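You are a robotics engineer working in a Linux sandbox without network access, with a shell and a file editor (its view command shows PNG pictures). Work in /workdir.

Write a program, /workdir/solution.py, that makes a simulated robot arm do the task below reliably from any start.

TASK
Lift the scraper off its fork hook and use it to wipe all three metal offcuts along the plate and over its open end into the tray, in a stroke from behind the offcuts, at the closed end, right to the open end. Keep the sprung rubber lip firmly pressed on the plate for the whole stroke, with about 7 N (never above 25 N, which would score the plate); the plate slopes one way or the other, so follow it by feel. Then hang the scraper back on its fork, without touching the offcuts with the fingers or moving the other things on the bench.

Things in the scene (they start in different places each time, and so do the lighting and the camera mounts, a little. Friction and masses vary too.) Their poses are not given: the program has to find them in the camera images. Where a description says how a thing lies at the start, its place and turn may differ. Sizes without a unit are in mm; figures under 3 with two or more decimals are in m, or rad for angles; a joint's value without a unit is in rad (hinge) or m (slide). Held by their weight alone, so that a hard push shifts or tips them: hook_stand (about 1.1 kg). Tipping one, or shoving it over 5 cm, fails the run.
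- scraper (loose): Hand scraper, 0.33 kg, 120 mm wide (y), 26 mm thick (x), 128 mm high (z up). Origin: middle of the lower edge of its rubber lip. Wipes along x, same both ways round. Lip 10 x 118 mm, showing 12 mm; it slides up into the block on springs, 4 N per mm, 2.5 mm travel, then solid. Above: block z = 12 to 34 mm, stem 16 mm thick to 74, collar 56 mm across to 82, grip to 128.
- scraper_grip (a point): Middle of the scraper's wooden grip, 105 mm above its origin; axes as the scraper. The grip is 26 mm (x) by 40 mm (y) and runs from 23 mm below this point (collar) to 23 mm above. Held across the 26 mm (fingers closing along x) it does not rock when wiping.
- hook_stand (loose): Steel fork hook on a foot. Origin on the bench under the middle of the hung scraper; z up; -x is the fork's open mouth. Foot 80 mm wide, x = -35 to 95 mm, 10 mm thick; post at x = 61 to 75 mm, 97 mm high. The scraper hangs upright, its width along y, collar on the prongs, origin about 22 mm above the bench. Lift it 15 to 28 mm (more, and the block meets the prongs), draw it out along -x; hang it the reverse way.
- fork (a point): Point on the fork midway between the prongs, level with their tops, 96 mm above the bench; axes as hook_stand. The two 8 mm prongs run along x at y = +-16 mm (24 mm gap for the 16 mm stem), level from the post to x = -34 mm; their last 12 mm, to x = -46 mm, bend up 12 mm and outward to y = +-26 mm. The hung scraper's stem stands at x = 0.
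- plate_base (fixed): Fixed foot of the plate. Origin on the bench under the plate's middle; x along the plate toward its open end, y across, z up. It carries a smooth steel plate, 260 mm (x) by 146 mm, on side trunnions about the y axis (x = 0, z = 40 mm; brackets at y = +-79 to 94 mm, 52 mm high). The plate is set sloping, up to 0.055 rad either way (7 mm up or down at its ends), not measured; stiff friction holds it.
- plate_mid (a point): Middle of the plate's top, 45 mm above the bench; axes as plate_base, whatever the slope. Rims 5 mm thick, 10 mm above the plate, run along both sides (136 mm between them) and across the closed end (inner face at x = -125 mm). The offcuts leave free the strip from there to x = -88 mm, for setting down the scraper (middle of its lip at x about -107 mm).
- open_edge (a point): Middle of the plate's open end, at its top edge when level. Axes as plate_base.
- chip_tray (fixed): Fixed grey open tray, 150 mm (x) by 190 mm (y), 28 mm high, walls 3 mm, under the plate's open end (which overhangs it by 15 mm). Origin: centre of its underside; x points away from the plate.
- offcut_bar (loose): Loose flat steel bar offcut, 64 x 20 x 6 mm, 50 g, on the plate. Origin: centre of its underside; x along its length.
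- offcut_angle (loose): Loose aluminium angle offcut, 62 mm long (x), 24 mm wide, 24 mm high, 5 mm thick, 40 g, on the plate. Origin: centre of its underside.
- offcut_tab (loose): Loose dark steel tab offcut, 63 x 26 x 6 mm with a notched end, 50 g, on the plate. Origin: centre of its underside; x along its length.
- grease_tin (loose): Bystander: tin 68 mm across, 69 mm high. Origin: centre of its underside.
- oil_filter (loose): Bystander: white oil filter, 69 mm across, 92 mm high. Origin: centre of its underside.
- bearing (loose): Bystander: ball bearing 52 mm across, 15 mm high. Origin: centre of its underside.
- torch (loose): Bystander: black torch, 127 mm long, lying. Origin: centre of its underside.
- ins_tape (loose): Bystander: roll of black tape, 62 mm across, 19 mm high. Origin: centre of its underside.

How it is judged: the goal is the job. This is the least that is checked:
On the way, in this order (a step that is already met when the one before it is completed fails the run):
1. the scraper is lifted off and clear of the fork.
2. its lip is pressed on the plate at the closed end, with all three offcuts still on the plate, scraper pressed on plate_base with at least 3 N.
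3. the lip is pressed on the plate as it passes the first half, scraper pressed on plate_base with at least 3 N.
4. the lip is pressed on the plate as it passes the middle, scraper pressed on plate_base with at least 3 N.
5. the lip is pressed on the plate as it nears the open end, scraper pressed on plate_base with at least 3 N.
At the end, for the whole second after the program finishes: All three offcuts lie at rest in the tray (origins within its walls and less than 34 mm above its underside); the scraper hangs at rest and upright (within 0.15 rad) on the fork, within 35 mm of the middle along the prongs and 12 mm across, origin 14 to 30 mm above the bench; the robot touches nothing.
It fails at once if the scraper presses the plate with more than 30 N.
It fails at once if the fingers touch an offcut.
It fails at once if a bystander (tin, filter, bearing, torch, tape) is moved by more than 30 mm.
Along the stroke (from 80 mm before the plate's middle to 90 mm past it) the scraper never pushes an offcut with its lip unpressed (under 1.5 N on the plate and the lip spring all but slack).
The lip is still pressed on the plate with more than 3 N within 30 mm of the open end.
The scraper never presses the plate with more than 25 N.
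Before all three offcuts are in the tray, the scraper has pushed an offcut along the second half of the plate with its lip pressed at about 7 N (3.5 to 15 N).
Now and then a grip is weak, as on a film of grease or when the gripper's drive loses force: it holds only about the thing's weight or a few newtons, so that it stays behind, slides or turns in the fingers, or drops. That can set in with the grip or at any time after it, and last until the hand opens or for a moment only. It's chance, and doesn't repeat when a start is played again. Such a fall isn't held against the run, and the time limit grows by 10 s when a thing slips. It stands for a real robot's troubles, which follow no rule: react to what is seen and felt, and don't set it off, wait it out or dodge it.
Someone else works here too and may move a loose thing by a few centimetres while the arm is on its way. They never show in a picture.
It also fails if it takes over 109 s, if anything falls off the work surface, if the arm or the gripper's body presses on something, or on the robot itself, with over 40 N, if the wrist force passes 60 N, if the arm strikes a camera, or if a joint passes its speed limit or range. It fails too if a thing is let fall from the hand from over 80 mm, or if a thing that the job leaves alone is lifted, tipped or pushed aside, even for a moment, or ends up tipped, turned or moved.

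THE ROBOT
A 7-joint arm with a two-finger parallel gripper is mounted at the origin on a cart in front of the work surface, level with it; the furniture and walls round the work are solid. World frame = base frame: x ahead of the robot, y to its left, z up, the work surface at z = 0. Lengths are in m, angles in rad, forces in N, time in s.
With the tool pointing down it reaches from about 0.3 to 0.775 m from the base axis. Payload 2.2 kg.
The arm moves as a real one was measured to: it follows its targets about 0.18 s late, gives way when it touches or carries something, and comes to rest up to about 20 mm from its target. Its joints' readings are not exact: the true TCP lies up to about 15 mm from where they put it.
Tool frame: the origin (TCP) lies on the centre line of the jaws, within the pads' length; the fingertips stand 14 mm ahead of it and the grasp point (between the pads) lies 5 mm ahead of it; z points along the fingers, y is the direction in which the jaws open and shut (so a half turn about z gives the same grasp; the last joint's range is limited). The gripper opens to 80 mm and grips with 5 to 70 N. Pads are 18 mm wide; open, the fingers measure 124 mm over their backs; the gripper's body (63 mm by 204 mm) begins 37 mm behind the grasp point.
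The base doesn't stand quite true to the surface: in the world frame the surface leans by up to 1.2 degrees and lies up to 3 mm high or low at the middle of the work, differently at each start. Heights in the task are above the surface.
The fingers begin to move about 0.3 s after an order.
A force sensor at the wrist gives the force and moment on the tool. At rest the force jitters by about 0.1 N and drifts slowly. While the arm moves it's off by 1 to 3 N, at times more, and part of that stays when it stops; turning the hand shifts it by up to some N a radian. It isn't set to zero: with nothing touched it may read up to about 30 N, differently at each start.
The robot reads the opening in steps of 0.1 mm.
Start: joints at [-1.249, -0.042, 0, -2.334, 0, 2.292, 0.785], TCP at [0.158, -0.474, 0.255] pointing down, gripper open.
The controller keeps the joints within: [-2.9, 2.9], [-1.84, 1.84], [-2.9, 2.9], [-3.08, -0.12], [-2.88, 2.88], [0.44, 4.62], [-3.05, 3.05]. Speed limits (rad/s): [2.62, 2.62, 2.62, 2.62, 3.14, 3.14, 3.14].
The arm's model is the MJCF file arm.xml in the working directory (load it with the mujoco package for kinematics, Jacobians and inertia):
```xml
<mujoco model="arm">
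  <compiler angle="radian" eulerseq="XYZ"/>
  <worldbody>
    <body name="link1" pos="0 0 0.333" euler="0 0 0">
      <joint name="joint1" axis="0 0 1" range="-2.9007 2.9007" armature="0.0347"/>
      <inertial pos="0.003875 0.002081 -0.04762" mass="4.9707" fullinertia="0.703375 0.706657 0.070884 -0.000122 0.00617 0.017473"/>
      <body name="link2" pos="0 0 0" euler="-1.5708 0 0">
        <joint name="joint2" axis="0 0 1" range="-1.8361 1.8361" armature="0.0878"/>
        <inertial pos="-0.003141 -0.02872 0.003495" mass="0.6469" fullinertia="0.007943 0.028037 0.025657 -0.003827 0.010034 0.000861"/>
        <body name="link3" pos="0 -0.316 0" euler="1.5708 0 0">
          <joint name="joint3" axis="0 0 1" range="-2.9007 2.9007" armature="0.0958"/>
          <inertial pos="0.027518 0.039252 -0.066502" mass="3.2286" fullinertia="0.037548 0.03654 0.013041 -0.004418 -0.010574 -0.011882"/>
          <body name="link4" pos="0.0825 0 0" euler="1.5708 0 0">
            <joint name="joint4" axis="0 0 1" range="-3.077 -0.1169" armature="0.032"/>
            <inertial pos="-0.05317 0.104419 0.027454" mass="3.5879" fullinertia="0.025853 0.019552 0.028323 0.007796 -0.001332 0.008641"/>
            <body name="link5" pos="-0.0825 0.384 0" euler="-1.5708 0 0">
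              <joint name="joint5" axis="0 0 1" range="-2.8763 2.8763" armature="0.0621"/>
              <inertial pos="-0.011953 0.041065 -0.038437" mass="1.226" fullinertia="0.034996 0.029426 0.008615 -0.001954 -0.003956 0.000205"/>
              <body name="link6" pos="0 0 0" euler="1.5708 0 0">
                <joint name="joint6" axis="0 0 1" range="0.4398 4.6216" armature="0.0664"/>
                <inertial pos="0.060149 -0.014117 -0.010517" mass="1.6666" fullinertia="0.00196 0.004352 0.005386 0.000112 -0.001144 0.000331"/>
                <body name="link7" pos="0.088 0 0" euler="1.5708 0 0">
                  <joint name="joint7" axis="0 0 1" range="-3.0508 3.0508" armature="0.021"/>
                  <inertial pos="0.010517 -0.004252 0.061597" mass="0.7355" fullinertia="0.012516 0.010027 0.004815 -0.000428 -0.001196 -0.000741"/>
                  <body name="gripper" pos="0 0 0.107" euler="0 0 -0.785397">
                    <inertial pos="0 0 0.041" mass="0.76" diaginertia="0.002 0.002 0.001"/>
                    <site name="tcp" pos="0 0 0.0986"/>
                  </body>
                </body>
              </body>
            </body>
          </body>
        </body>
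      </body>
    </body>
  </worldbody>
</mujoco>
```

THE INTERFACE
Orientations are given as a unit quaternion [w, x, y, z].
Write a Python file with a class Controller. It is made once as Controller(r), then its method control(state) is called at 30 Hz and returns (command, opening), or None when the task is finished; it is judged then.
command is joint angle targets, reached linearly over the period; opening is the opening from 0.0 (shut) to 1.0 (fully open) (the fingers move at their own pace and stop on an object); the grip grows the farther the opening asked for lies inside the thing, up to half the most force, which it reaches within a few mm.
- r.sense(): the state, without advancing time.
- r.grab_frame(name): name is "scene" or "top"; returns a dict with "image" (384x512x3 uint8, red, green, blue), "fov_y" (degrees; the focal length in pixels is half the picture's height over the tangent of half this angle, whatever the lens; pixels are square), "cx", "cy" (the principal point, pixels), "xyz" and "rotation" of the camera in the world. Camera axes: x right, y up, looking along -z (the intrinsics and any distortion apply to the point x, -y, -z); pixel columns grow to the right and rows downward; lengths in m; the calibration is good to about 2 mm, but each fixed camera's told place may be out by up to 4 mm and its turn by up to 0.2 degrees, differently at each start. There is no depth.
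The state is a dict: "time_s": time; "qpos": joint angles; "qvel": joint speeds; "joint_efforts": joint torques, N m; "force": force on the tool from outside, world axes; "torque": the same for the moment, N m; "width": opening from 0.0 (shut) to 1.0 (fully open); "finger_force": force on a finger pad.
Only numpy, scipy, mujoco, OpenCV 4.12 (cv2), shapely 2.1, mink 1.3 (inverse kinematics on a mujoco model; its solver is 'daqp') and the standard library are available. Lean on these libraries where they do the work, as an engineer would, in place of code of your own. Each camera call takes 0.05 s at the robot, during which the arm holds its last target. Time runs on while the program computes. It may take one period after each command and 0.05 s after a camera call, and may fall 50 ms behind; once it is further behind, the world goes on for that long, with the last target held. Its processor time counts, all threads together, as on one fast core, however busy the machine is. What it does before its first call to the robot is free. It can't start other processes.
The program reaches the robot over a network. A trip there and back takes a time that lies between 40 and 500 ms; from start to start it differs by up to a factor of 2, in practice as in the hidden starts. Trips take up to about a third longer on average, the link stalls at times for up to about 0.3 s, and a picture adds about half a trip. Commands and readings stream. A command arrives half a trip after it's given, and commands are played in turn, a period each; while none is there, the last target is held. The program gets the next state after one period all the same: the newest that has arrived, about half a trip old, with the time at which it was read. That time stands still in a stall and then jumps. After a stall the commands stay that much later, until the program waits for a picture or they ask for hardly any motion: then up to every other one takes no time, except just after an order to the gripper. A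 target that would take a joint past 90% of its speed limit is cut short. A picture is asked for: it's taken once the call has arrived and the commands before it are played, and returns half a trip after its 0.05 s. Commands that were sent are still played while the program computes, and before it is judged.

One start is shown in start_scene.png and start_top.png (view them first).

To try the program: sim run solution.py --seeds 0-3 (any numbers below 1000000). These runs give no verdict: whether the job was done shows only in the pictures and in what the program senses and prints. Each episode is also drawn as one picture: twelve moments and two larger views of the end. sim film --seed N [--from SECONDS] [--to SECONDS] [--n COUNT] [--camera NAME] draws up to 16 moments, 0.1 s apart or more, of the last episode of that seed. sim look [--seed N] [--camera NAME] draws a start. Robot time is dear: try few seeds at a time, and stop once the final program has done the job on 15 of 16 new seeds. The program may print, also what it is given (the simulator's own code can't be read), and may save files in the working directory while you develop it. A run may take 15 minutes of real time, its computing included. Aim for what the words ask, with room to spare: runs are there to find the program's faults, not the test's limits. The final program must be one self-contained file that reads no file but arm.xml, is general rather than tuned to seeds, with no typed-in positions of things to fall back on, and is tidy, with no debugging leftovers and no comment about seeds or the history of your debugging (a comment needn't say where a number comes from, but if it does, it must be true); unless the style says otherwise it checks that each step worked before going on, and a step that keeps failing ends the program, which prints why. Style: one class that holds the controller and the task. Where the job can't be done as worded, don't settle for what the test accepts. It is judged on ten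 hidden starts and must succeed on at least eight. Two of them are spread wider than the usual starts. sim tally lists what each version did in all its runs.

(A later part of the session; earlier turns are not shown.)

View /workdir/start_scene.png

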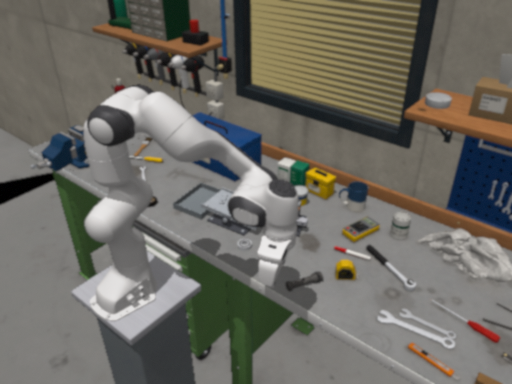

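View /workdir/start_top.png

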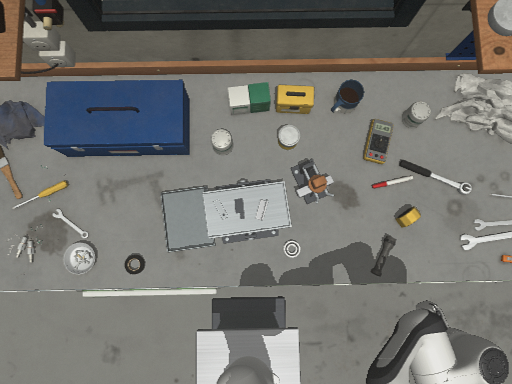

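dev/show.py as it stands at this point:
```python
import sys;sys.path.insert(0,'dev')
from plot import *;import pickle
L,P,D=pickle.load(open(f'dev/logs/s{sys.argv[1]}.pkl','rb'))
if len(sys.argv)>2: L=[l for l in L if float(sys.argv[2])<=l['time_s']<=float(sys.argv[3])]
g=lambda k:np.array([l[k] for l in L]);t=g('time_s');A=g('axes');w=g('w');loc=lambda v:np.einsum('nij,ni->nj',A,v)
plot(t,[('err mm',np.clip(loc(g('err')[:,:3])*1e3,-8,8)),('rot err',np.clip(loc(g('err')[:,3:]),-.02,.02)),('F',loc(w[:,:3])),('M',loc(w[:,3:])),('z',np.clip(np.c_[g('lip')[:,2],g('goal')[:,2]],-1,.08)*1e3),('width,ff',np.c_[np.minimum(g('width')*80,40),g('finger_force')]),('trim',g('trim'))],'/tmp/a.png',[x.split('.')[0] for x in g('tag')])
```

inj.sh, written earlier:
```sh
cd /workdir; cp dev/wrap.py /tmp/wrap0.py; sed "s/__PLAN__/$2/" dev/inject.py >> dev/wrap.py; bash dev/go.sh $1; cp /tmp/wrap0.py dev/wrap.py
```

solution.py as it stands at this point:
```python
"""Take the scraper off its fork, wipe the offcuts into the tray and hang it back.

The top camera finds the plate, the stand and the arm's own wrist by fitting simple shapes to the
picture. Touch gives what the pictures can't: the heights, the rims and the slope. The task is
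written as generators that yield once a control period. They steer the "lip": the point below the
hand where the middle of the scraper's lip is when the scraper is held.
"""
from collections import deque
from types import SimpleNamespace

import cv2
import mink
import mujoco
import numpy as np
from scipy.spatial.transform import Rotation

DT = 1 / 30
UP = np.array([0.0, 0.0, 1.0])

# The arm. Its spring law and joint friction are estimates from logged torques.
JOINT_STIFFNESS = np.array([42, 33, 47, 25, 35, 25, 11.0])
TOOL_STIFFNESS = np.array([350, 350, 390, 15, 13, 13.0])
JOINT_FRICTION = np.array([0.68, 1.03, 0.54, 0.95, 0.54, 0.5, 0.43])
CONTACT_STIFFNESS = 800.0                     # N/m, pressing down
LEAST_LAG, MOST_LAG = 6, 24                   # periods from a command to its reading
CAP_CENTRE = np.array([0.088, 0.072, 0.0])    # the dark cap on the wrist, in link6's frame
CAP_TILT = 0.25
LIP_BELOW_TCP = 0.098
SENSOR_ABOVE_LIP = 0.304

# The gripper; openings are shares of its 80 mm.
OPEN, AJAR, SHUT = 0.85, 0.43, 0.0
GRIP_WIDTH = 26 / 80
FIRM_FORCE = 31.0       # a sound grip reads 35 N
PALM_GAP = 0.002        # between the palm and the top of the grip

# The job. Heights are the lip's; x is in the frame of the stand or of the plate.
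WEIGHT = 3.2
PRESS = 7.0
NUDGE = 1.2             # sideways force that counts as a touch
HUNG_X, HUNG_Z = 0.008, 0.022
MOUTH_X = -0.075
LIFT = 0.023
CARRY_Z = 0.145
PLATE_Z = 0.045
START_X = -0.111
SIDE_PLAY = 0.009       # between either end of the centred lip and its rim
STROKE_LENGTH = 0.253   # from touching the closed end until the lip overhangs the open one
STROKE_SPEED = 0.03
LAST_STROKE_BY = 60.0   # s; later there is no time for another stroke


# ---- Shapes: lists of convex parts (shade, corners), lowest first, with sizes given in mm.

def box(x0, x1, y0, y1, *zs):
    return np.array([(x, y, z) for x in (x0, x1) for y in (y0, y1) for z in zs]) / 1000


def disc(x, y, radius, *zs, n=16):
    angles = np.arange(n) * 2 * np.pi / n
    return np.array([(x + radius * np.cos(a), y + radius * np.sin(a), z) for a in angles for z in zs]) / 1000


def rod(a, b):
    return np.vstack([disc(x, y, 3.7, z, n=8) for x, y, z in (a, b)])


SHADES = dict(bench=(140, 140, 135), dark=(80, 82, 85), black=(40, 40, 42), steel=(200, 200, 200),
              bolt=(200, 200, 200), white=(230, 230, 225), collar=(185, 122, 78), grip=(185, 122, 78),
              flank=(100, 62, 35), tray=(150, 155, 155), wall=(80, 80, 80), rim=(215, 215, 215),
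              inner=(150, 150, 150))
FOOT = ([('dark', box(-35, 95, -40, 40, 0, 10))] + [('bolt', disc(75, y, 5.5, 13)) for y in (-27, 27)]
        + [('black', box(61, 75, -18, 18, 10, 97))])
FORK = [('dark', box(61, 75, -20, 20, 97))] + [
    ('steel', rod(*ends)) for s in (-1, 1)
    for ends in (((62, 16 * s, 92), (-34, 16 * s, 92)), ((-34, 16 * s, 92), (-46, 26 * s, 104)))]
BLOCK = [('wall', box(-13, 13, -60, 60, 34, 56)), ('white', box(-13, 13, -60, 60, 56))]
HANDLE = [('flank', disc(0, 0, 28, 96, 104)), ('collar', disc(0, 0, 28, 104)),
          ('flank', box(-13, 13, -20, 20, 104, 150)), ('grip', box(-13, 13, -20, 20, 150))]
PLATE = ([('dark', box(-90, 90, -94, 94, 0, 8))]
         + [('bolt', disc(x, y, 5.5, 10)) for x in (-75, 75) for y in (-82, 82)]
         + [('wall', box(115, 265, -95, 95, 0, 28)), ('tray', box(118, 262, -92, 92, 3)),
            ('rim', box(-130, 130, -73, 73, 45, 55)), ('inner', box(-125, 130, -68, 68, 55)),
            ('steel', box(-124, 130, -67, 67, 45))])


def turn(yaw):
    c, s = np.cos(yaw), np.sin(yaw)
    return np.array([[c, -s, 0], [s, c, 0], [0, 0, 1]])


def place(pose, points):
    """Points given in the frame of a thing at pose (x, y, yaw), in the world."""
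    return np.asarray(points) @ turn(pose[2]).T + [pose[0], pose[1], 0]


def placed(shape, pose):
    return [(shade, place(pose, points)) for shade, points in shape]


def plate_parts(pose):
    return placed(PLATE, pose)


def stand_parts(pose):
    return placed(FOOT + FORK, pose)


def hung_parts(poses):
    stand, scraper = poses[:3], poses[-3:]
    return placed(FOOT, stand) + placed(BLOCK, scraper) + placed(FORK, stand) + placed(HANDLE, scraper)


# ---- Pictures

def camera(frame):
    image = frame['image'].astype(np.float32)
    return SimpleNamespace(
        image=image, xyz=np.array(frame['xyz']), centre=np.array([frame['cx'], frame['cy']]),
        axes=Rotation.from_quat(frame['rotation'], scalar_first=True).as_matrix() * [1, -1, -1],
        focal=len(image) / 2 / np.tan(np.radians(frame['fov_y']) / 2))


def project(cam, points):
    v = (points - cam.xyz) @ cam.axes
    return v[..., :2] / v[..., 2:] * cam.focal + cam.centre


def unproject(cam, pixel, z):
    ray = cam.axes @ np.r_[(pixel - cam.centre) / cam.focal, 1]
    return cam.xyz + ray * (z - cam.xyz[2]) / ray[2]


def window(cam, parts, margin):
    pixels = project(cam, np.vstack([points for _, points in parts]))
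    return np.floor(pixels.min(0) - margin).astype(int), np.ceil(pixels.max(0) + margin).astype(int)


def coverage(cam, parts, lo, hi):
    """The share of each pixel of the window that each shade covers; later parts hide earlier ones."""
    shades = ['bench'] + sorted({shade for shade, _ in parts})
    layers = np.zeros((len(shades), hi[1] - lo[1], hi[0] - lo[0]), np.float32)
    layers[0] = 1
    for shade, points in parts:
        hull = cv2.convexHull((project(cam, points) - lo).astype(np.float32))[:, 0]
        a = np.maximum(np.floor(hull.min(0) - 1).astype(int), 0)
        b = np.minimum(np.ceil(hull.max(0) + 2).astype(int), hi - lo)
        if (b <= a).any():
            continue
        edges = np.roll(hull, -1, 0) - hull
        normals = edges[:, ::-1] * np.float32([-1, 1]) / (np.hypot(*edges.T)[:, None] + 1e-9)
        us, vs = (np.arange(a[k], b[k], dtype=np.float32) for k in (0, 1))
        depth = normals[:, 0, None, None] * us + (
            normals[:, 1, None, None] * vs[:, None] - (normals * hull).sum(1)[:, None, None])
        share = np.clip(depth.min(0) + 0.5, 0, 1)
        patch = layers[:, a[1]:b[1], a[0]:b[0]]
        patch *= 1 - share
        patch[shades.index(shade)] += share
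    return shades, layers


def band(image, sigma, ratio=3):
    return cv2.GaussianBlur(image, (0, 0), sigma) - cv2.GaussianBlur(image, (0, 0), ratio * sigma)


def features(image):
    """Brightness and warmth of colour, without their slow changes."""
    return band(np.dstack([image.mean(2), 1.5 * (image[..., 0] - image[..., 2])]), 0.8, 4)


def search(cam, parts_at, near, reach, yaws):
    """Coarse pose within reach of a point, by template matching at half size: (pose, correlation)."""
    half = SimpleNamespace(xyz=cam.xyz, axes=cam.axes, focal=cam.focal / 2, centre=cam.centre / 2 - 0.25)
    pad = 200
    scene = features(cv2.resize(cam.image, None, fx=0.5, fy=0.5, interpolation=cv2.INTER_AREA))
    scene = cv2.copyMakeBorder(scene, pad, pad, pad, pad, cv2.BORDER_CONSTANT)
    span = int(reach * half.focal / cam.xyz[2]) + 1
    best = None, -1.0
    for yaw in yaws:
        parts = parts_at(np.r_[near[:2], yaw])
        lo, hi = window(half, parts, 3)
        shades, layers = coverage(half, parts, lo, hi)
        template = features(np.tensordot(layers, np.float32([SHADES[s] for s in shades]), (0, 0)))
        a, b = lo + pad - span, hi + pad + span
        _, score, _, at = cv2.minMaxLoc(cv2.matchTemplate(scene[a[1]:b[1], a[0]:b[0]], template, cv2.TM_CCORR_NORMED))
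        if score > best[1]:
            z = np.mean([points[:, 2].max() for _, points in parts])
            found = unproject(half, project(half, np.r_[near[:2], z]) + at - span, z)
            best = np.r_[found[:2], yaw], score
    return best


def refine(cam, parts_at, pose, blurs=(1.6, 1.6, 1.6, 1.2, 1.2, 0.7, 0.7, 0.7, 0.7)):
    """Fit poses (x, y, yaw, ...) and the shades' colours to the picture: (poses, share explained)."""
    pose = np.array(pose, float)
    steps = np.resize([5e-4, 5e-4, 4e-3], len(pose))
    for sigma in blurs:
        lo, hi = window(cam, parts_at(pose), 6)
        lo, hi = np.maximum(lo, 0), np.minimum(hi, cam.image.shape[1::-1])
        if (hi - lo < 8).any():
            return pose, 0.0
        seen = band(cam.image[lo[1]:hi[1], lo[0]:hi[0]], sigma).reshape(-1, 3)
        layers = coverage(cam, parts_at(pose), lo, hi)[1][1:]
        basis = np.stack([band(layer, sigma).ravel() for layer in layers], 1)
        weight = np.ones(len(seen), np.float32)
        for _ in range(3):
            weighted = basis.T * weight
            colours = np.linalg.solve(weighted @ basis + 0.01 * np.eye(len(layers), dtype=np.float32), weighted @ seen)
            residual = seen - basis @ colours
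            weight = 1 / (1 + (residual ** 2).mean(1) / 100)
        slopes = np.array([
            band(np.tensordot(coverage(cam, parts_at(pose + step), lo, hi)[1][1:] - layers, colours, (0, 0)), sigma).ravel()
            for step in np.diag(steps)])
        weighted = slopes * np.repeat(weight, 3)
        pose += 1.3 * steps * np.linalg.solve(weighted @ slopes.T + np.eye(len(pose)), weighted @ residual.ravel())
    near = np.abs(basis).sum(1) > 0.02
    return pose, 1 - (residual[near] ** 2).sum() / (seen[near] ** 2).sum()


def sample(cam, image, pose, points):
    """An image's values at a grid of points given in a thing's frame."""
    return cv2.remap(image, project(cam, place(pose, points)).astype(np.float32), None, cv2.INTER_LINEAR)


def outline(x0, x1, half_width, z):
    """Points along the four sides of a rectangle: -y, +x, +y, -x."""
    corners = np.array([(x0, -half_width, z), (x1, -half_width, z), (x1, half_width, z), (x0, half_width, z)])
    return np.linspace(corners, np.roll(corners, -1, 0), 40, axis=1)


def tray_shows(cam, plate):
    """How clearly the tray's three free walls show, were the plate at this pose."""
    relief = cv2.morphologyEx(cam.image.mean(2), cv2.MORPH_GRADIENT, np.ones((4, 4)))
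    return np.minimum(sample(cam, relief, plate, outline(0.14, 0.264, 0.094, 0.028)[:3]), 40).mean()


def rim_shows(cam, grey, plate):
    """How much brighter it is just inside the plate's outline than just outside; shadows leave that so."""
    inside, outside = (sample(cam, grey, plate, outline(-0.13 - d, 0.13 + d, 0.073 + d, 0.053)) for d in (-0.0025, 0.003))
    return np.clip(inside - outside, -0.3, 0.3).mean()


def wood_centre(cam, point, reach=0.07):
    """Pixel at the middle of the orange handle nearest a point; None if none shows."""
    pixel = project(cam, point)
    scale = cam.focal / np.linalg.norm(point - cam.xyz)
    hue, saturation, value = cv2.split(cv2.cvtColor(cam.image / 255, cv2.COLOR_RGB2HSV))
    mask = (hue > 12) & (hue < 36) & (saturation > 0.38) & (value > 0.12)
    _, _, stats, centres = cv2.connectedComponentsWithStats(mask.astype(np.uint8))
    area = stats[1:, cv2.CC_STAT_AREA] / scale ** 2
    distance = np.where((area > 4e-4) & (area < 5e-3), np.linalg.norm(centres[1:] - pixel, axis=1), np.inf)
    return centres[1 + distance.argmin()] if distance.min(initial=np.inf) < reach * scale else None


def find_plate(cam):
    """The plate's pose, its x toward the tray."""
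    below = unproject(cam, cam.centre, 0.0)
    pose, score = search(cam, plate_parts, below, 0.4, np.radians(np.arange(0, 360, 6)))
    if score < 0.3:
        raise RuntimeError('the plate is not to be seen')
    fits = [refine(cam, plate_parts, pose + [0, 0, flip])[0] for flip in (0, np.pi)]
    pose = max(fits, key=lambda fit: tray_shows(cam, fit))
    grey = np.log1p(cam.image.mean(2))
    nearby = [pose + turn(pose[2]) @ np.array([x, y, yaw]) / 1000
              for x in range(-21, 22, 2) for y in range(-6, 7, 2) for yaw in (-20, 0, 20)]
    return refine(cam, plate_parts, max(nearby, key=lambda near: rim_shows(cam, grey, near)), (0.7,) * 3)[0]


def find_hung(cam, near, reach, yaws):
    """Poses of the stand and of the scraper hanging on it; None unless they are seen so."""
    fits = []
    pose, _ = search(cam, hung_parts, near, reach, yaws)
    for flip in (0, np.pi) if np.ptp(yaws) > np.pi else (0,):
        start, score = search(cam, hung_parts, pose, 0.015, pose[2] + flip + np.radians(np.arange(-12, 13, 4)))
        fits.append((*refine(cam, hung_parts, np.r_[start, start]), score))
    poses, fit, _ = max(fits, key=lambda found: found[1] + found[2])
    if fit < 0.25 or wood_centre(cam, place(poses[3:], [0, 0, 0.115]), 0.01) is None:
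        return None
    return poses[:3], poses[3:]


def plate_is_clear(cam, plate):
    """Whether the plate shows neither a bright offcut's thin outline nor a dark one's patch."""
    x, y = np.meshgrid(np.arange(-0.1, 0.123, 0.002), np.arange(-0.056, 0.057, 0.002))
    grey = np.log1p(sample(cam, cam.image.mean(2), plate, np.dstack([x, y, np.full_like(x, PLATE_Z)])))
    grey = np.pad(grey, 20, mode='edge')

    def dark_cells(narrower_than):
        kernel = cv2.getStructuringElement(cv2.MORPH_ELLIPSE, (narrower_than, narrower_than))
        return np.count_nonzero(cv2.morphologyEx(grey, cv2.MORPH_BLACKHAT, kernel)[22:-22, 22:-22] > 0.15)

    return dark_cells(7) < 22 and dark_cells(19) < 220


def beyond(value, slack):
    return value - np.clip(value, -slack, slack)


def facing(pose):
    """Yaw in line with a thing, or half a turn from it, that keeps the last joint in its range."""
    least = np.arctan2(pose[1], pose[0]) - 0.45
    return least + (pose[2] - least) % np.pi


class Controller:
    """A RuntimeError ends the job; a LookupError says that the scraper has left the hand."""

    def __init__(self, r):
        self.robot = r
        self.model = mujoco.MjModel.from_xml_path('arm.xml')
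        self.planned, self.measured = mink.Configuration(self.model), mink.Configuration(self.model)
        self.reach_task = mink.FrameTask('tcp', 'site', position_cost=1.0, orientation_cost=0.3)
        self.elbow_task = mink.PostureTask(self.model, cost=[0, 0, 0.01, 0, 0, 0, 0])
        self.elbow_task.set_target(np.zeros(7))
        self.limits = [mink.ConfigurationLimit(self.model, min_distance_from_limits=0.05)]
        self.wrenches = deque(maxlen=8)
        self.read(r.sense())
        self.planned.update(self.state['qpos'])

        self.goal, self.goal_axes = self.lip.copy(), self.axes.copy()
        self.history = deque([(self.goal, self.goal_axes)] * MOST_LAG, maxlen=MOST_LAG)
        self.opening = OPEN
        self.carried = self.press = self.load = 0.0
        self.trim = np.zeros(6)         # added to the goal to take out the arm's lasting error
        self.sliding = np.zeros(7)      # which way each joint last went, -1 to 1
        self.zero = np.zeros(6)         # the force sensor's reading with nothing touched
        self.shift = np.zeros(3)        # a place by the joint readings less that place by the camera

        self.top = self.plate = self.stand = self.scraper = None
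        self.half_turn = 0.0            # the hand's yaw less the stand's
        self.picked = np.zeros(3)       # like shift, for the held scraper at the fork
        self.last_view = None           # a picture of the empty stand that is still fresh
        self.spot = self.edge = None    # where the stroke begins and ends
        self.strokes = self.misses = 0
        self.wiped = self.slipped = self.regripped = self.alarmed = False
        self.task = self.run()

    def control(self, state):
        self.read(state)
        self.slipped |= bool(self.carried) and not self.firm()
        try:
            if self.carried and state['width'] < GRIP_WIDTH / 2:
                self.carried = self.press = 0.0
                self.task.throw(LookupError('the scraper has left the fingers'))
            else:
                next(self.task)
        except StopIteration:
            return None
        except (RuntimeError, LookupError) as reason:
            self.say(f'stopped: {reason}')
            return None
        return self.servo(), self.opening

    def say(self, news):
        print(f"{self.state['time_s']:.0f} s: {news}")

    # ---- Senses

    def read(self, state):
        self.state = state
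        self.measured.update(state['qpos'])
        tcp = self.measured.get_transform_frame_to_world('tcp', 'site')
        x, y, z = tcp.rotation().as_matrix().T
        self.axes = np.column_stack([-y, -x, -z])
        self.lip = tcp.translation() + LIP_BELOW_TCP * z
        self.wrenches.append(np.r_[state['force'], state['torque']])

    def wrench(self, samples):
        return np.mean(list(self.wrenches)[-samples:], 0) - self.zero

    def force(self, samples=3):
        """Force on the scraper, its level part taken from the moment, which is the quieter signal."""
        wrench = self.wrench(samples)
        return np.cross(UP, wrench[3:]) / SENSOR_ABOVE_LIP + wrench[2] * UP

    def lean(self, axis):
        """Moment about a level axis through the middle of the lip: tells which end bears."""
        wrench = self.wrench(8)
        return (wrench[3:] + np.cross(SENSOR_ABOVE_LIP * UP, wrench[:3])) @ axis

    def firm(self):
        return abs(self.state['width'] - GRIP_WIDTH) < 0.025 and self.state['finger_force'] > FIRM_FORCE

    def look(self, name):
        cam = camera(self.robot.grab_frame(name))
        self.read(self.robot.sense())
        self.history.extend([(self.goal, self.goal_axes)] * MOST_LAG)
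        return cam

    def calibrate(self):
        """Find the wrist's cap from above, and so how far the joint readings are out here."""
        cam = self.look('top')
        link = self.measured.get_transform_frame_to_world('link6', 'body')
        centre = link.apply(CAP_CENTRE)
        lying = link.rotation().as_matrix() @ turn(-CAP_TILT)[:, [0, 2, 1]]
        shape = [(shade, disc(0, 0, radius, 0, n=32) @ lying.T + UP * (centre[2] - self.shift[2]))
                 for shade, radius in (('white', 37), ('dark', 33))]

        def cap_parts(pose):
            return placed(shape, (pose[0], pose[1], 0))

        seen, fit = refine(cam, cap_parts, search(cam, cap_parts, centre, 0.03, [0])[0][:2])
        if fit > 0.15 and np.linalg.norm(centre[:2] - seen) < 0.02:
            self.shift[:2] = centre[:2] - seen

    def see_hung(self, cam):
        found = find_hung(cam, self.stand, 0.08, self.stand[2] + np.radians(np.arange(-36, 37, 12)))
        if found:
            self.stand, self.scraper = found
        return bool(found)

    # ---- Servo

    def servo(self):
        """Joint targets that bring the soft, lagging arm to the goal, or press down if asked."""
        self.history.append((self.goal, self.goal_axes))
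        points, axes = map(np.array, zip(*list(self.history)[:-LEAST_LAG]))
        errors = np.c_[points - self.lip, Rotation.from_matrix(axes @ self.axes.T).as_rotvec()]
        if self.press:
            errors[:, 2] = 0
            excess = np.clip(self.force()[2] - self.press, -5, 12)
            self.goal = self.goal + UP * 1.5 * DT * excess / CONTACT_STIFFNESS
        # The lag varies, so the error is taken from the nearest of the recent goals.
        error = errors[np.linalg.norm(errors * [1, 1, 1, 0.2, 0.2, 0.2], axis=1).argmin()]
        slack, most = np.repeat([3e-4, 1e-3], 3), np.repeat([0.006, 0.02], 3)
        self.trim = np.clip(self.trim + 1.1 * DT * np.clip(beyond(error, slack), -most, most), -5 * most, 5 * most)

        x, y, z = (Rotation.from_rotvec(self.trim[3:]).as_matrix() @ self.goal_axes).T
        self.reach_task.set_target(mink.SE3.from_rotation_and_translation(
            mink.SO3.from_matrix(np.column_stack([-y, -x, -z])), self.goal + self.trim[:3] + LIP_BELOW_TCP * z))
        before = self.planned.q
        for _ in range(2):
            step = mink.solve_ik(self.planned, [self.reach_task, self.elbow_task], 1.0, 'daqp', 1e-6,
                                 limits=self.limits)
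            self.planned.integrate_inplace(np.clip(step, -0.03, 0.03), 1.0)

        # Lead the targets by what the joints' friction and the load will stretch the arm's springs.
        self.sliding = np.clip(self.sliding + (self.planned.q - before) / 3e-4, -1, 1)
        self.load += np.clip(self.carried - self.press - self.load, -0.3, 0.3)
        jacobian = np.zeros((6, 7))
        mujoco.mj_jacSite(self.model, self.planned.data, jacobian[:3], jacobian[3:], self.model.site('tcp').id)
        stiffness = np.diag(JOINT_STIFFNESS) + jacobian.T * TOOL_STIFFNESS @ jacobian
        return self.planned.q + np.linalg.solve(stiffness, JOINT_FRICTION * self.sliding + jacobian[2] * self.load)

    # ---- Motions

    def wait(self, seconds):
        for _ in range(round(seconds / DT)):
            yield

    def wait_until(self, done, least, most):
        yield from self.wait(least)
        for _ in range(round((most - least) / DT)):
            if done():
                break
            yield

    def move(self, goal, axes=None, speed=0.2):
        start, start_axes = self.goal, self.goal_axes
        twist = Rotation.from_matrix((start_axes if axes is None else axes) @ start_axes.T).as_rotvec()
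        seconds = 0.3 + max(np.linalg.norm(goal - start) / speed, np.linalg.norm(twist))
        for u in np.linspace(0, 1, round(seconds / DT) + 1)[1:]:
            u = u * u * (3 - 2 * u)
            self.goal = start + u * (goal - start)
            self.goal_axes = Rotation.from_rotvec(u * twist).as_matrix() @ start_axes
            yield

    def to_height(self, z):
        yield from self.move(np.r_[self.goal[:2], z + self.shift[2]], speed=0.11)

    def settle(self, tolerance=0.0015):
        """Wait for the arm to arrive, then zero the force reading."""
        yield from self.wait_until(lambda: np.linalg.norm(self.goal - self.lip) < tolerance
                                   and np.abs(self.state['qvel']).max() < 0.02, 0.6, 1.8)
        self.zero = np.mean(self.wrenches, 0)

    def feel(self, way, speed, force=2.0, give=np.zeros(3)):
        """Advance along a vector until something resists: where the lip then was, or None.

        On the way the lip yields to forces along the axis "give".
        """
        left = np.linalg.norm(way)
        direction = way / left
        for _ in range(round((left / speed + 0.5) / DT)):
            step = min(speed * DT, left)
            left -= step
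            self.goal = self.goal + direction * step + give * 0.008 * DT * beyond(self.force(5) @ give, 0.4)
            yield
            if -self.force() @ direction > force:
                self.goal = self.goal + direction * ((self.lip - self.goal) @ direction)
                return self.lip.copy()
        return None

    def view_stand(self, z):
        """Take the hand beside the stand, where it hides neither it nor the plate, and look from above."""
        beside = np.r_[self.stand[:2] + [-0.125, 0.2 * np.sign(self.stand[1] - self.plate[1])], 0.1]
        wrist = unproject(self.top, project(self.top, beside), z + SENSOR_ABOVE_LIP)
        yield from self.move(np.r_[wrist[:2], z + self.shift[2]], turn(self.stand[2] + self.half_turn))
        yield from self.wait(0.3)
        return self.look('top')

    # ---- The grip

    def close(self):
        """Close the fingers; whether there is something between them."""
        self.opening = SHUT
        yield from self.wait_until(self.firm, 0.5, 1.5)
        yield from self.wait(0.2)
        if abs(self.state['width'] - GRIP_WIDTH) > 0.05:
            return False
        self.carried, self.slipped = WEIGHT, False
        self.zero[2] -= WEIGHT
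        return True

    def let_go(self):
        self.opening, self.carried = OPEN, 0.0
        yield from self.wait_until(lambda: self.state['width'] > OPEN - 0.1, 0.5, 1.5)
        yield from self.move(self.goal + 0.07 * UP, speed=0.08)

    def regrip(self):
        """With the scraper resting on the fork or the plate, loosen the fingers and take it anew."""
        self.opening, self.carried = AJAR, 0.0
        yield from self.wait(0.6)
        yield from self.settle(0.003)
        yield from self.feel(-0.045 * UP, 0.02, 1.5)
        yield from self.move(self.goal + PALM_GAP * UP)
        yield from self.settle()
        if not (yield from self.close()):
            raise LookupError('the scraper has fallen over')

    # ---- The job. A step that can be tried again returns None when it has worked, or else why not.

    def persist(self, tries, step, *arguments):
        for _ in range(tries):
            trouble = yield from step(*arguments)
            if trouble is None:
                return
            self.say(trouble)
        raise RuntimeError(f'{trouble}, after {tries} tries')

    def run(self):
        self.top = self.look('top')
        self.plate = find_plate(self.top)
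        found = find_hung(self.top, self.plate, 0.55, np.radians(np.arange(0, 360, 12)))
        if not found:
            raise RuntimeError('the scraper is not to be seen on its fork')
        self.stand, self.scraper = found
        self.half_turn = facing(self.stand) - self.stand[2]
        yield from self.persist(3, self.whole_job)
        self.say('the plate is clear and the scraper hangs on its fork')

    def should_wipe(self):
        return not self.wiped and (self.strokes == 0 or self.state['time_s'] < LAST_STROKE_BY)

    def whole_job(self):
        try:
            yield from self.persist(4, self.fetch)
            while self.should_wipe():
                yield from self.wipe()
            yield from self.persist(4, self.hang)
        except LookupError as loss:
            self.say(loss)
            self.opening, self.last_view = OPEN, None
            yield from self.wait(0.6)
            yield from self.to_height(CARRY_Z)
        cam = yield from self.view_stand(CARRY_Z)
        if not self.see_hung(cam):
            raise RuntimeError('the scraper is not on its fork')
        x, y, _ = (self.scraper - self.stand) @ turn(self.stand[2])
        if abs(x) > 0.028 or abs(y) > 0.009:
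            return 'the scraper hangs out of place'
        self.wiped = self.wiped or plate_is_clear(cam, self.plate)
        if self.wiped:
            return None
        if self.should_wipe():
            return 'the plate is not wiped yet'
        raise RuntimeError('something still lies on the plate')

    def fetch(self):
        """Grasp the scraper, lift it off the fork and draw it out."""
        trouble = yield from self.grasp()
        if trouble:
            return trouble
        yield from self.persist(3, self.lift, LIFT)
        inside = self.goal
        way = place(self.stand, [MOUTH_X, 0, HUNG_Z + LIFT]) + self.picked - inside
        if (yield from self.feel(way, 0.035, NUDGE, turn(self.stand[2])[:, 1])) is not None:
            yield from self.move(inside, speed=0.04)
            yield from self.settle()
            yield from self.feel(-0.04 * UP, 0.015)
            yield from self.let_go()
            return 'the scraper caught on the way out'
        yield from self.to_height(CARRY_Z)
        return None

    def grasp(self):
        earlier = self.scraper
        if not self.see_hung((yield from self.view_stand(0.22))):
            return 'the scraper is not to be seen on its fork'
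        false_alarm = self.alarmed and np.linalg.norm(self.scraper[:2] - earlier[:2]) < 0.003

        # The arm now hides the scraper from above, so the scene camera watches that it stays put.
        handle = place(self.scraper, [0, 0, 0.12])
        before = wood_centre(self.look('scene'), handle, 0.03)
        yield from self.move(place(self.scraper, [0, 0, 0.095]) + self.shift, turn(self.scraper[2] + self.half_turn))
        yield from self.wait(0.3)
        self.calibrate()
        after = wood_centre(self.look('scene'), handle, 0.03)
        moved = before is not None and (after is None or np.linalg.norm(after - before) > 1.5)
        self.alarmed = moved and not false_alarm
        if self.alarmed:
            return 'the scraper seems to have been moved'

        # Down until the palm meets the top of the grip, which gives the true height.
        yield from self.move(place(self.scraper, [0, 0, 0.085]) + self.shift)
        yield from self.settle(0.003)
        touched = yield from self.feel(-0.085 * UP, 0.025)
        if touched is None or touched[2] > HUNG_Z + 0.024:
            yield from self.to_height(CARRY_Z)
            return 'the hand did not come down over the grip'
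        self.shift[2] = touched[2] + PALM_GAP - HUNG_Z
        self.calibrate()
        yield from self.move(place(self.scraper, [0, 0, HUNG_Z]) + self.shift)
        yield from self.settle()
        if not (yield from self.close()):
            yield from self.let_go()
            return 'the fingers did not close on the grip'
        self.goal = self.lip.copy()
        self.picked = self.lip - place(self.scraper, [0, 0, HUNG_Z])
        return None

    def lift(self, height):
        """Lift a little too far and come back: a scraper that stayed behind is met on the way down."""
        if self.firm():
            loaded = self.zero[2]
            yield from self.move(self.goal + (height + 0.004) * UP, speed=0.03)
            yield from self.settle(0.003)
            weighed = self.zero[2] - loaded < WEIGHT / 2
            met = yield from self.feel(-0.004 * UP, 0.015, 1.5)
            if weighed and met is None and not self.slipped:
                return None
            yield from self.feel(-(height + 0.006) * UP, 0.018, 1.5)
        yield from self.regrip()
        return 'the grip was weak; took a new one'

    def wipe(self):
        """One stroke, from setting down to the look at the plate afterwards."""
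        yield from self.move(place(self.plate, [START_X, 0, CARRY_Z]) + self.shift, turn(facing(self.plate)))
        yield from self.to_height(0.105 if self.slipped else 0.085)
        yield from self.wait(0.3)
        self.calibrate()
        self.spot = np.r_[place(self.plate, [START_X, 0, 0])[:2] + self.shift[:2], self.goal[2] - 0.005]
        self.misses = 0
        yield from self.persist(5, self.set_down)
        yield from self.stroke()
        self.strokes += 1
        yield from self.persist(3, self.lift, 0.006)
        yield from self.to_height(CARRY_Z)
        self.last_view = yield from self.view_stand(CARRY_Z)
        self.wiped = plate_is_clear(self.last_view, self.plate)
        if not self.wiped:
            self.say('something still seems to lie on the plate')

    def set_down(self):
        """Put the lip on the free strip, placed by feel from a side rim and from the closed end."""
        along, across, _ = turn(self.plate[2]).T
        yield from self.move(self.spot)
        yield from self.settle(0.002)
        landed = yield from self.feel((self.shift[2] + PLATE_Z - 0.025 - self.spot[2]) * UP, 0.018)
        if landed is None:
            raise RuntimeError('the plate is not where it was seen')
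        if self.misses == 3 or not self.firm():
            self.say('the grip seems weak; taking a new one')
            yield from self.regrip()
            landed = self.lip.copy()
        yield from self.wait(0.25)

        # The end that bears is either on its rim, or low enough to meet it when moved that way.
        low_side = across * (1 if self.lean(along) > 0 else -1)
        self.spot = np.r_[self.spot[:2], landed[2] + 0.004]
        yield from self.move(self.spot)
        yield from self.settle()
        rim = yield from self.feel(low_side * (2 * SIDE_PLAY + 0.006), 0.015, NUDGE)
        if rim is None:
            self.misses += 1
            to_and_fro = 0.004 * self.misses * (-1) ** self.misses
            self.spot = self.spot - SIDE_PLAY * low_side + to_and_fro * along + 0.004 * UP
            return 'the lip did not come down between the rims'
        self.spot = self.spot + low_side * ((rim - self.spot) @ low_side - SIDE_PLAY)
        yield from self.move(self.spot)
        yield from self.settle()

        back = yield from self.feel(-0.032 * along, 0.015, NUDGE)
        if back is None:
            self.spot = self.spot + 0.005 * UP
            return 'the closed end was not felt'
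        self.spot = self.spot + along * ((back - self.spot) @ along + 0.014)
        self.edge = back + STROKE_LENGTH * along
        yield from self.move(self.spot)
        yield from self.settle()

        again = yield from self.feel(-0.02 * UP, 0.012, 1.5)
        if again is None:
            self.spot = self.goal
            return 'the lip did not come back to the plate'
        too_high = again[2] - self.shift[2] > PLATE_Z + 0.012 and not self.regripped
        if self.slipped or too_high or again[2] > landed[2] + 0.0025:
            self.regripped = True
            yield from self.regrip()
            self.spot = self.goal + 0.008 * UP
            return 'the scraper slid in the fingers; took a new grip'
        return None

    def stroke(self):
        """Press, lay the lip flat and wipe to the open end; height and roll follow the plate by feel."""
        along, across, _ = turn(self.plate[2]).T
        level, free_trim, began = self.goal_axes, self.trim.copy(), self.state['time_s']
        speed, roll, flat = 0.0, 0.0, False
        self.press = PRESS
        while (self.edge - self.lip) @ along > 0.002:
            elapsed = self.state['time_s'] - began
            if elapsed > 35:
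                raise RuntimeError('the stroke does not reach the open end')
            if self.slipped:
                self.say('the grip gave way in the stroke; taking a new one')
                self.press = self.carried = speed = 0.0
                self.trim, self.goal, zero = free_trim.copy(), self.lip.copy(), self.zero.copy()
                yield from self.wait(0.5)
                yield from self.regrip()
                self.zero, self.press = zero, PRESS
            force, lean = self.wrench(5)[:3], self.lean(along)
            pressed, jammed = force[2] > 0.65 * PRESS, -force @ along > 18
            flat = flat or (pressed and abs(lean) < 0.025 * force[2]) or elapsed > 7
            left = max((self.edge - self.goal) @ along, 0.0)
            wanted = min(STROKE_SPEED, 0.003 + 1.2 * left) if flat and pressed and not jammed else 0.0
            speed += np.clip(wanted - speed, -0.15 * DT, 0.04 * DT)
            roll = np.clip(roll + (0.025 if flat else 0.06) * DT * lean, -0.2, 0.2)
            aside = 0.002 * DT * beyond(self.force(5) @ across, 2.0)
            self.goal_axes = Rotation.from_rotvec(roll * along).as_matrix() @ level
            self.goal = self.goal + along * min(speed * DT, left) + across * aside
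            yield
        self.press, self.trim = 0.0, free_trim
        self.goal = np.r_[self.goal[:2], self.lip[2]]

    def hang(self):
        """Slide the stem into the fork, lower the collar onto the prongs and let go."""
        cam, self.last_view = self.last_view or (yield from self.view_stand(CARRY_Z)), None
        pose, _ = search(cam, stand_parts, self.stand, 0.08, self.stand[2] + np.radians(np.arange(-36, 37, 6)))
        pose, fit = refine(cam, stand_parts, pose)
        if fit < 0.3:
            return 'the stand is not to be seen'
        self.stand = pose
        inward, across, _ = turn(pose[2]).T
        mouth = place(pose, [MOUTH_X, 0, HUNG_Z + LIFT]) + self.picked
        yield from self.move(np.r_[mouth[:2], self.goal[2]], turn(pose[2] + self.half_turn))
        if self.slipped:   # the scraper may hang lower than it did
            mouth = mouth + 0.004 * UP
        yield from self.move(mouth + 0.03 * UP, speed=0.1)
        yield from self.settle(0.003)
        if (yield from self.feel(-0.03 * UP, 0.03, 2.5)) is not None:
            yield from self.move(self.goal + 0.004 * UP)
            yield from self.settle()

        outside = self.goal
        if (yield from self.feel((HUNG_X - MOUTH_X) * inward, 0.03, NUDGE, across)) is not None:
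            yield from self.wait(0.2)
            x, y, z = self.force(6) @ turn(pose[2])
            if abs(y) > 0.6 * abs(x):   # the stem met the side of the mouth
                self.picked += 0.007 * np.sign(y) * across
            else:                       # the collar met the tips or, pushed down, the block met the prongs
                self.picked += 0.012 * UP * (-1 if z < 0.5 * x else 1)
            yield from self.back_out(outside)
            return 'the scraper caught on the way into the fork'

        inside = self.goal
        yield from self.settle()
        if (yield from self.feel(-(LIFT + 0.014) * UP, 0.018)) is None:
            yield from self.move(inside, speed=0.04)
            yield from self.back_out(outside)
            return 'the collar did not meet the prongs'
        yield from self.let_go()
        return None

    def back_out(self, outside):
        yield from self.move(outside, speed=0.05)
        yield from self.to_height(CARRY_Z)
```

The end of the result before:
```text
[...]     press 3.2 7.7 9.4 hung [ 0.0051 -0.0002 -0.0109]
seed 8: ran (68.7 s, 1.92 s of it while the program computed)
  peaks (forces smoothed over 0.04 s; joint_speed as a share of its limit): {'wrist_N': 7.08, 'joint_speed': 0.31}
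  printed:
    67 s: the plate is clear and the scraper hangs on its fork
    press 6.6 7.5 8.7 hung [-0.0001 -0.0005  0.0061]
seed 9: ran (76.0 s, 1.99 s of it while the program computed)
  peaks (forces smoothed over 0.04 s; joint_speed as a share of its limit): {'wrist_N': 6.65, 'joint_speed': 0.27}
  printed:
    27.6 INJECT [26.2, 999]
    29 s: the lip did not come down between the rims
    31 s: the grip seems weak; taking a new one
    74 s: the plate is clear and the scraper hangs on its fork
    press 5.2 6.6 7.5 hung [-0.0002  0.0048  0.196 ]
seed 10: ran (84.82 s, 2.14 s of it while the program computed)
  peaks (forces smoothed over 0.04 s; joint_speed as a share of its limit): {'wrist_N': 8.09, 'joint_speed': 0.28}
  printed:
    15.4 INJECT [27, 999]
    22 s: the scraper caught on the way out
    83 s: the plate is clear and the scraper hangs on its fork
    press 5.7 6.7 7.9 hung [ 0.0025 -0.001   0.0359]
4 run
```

```bash
cd /workdir; python - <<'E'
import pickle,cv2,numpy as np,sys
sys.path.insert(0,'.')
from solution import *
o=[]
for s in (9,10,7):
    L,P,D=pickle.load(open(f'dev/logs/s{s}.pkl','rb'));f=P[-1][1];u=project(camera(f),place(D['stand'],[.02,0,.08])).astype(int)
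    o.append(cv2.resize(f['image'][u[1]-32:u[1]+32,u[0]-32:u[0]+32,::-1],None,fx=8,fy=8,interpolation=2))
cv2.imwrite('/tmp/b.png',np.hstack(o))
E
python dev/show.py 9 24 73
```

View /tmp/b.png

View /tmp/a.png

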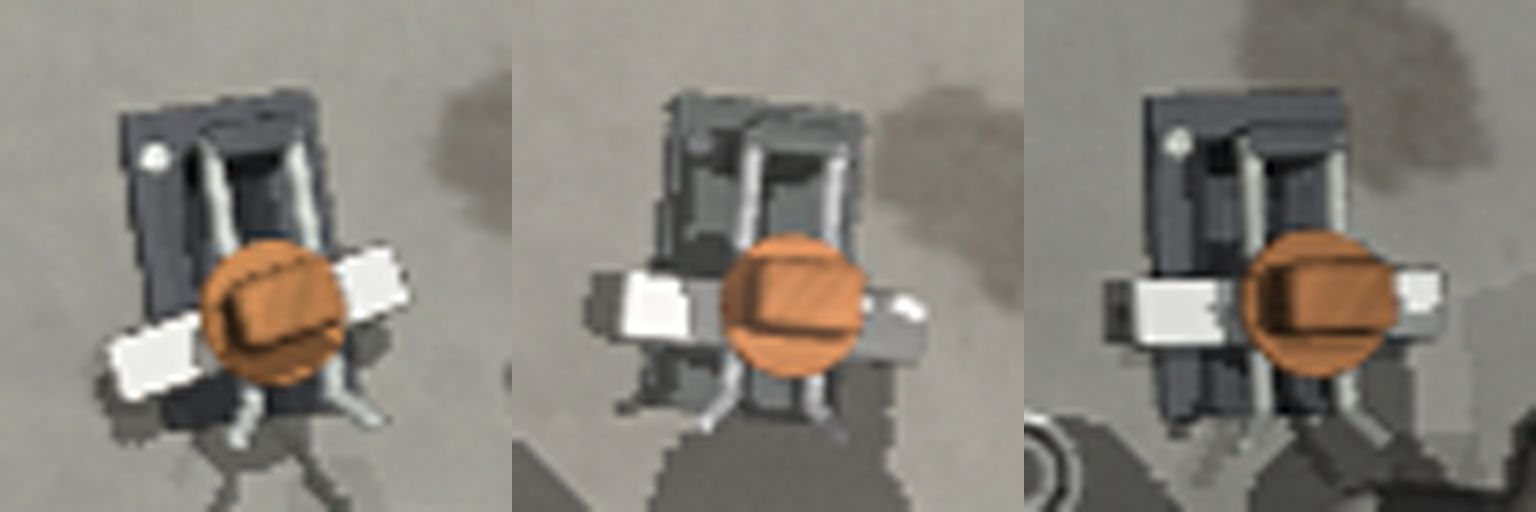

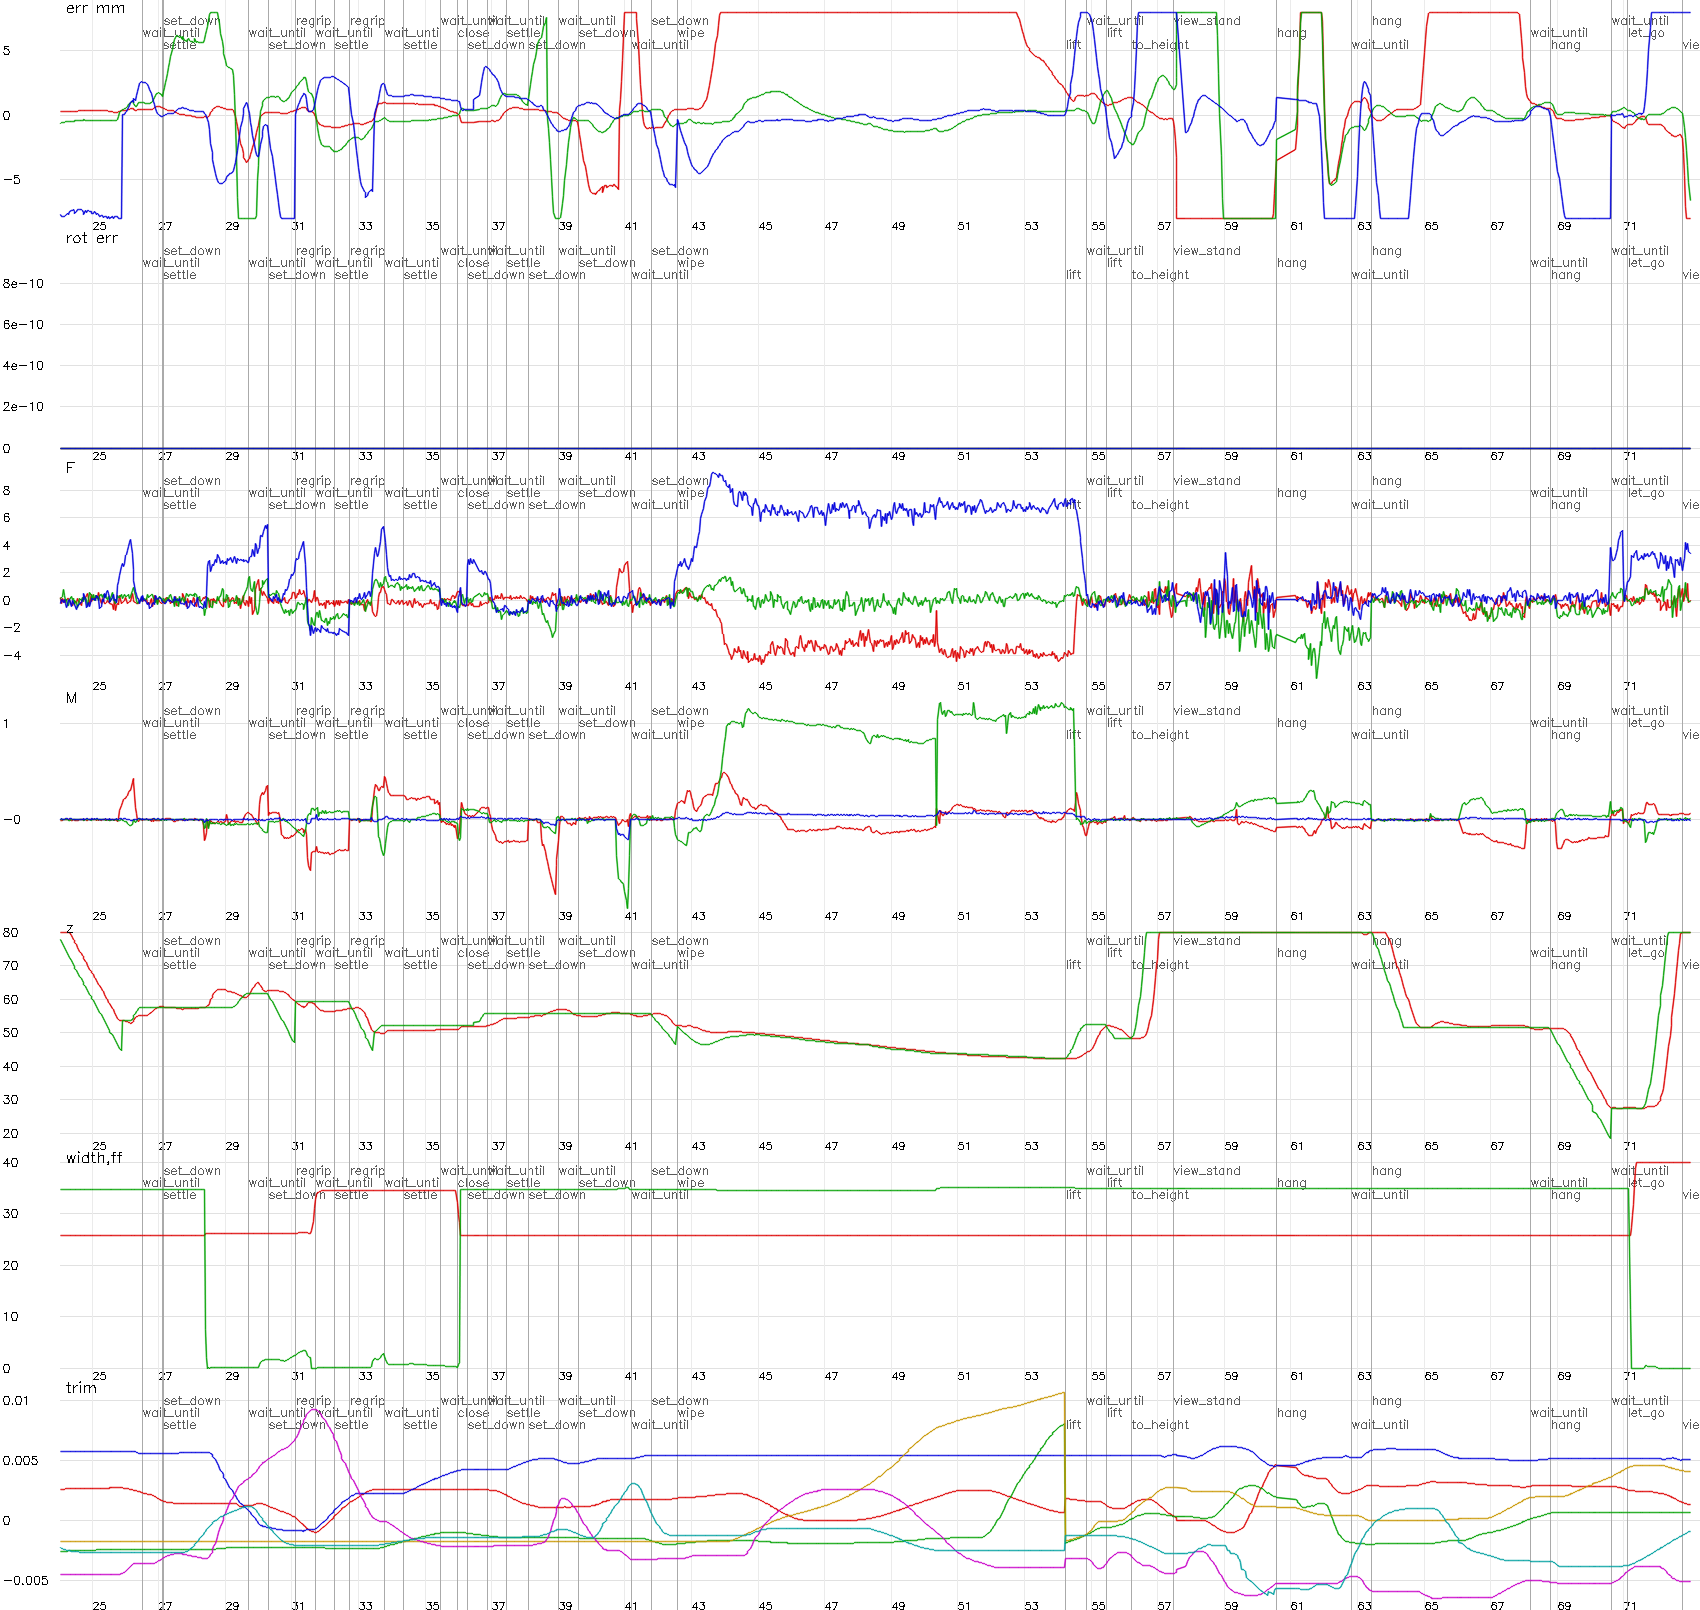

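```bash
cd /workdir; python - <<'E'
s=open('solution.py').read()
def rep(a,b,n=1):
    global s
    assert s.count(a)==n,(a,s.count(a)); s=s.replace(a,b)
rep("""        slopes = np.array([
            band(np.tensordot(coverage(cam, parts_at(pose + step), lo, hi)[1][1:] - layers, colours, (0, 0)), sigma).ravel()
            for step in np.diag(steps)])
""","""        changes = [coverage(cam, parts_at(pose + step), lo, hi)[1][1:] - layers for step in np.diag(steps)]
        slopes = np.array([band(np.tensordot(change, colours, (0, 0)), sigma).ravel() for change in changes])
""")
rep("0.073 + d, 0.053)) for d in","0.073 + d, 0.053))\n                       for d in")
rep("""            self.regripped = True
            yield from self.regrip()""","""            yield from self.regrip()""")
rep("self.opening, self.carried = AJAR, 0.0","self.opening, self.carried, self.regripped = AJAR, 0.0, True")
rep("""        self.spot = np.r_[place(self.plate, [START_X, 0, 0])[:2] + self.shift[:2], self.goal[2] - 0.005]
        self.misses = 0
        yield from self.persist(5, self.set_down)
""","""        aimed = np.r_[place(self.plate, [START_X, 0, 0])[:2] + self.shift[:2], self.goal[2] - 0.005]
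        self.spot, self.misses, self.regripped = aimed, 0, False
        yield from self.persist(5, self.set_down)
        if self.regripped:
            self.off_centre = beyond((self.spot - aimed) @ self.goal_axes[:, 1], 0.004)
""")
rep("""        self.last_view = None           #""","""        self.off_centre = 0.0           # how far a new grip has moved the hand along the scraper's width
        self.last_view = None           #""")
rep("""        self.picked = self.lip - place(self.scraper, [0, 0, HUNG_Z])
""","""        self.picked, self.off_centre = self.lip - place(self.scraper, [0, 0, HUNG_Z]), 0.0
""")
rep("""        mouth = place(pose, [MOUTH_X, 0, HUNG_Z + LIFT]) + self.picked
        yield from self.move(np.r_[mouth[:2], self.goal[2]], turn(pose[2] + self.half_turn))
""","""        axes = turn(pose[2] + self.half_turn)
        mouth = place(pose, [MOUTH_X, 0, HUNG_Z + LIFT]) + self.picked + self.off_centre * axes[:, 1]
        yield from self.move(np.r_[mouth[:2], self.goal[2]], axes)
""")
open('solution.py','w').write(s)
E
awk 'length>120' solution.py; bash dev/inj.sh 8-9 "{'0.3960':[('hang.move',5,26.3,3)],'0.4027':[('set_down',150,26.2,999)]}" | grep -v -e key -e drawn
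```

```text
seed 8: ran (93.32 s, 2.22 s of it while the program computed)
  peaks (forces smoothed over 0.04 s; joint_speed as a share of its limit): {'wrist_N': 7.11, 'joint_speed': 0.32}
  printed:
    52.5 INJECT [26.3, 3]
    60 s: the scraper caught on the way into the fork
    69 s: the scraper caught on the way into the fork
    77 s: the scraper caught on the way into the fork
    92 s: the plate is clear and the scraper hangs on its fork
    press 6.1 7.5 8.5 hung [-0.     -0.001   0.0195]
seed 9: ran (77.18 s, 1.92 s of it while the program computed)
  peaks (forces smoothed over 0.04 s; joint_speed as a share of its limit): {'wrist_N': 10.61, 'joint_speed': 0.28}
  printed:
    27.4 INJECT [26.2, 999]
    29 s: the lip did not come down between the rims
    32 s: the grip seems weak; taking a new one
    76 s: the plate is clear and the scraper hangs on its fork
    press 5.3 6.6 7.6 hung [0.0053 0.0034 0.0174]
2 run
```

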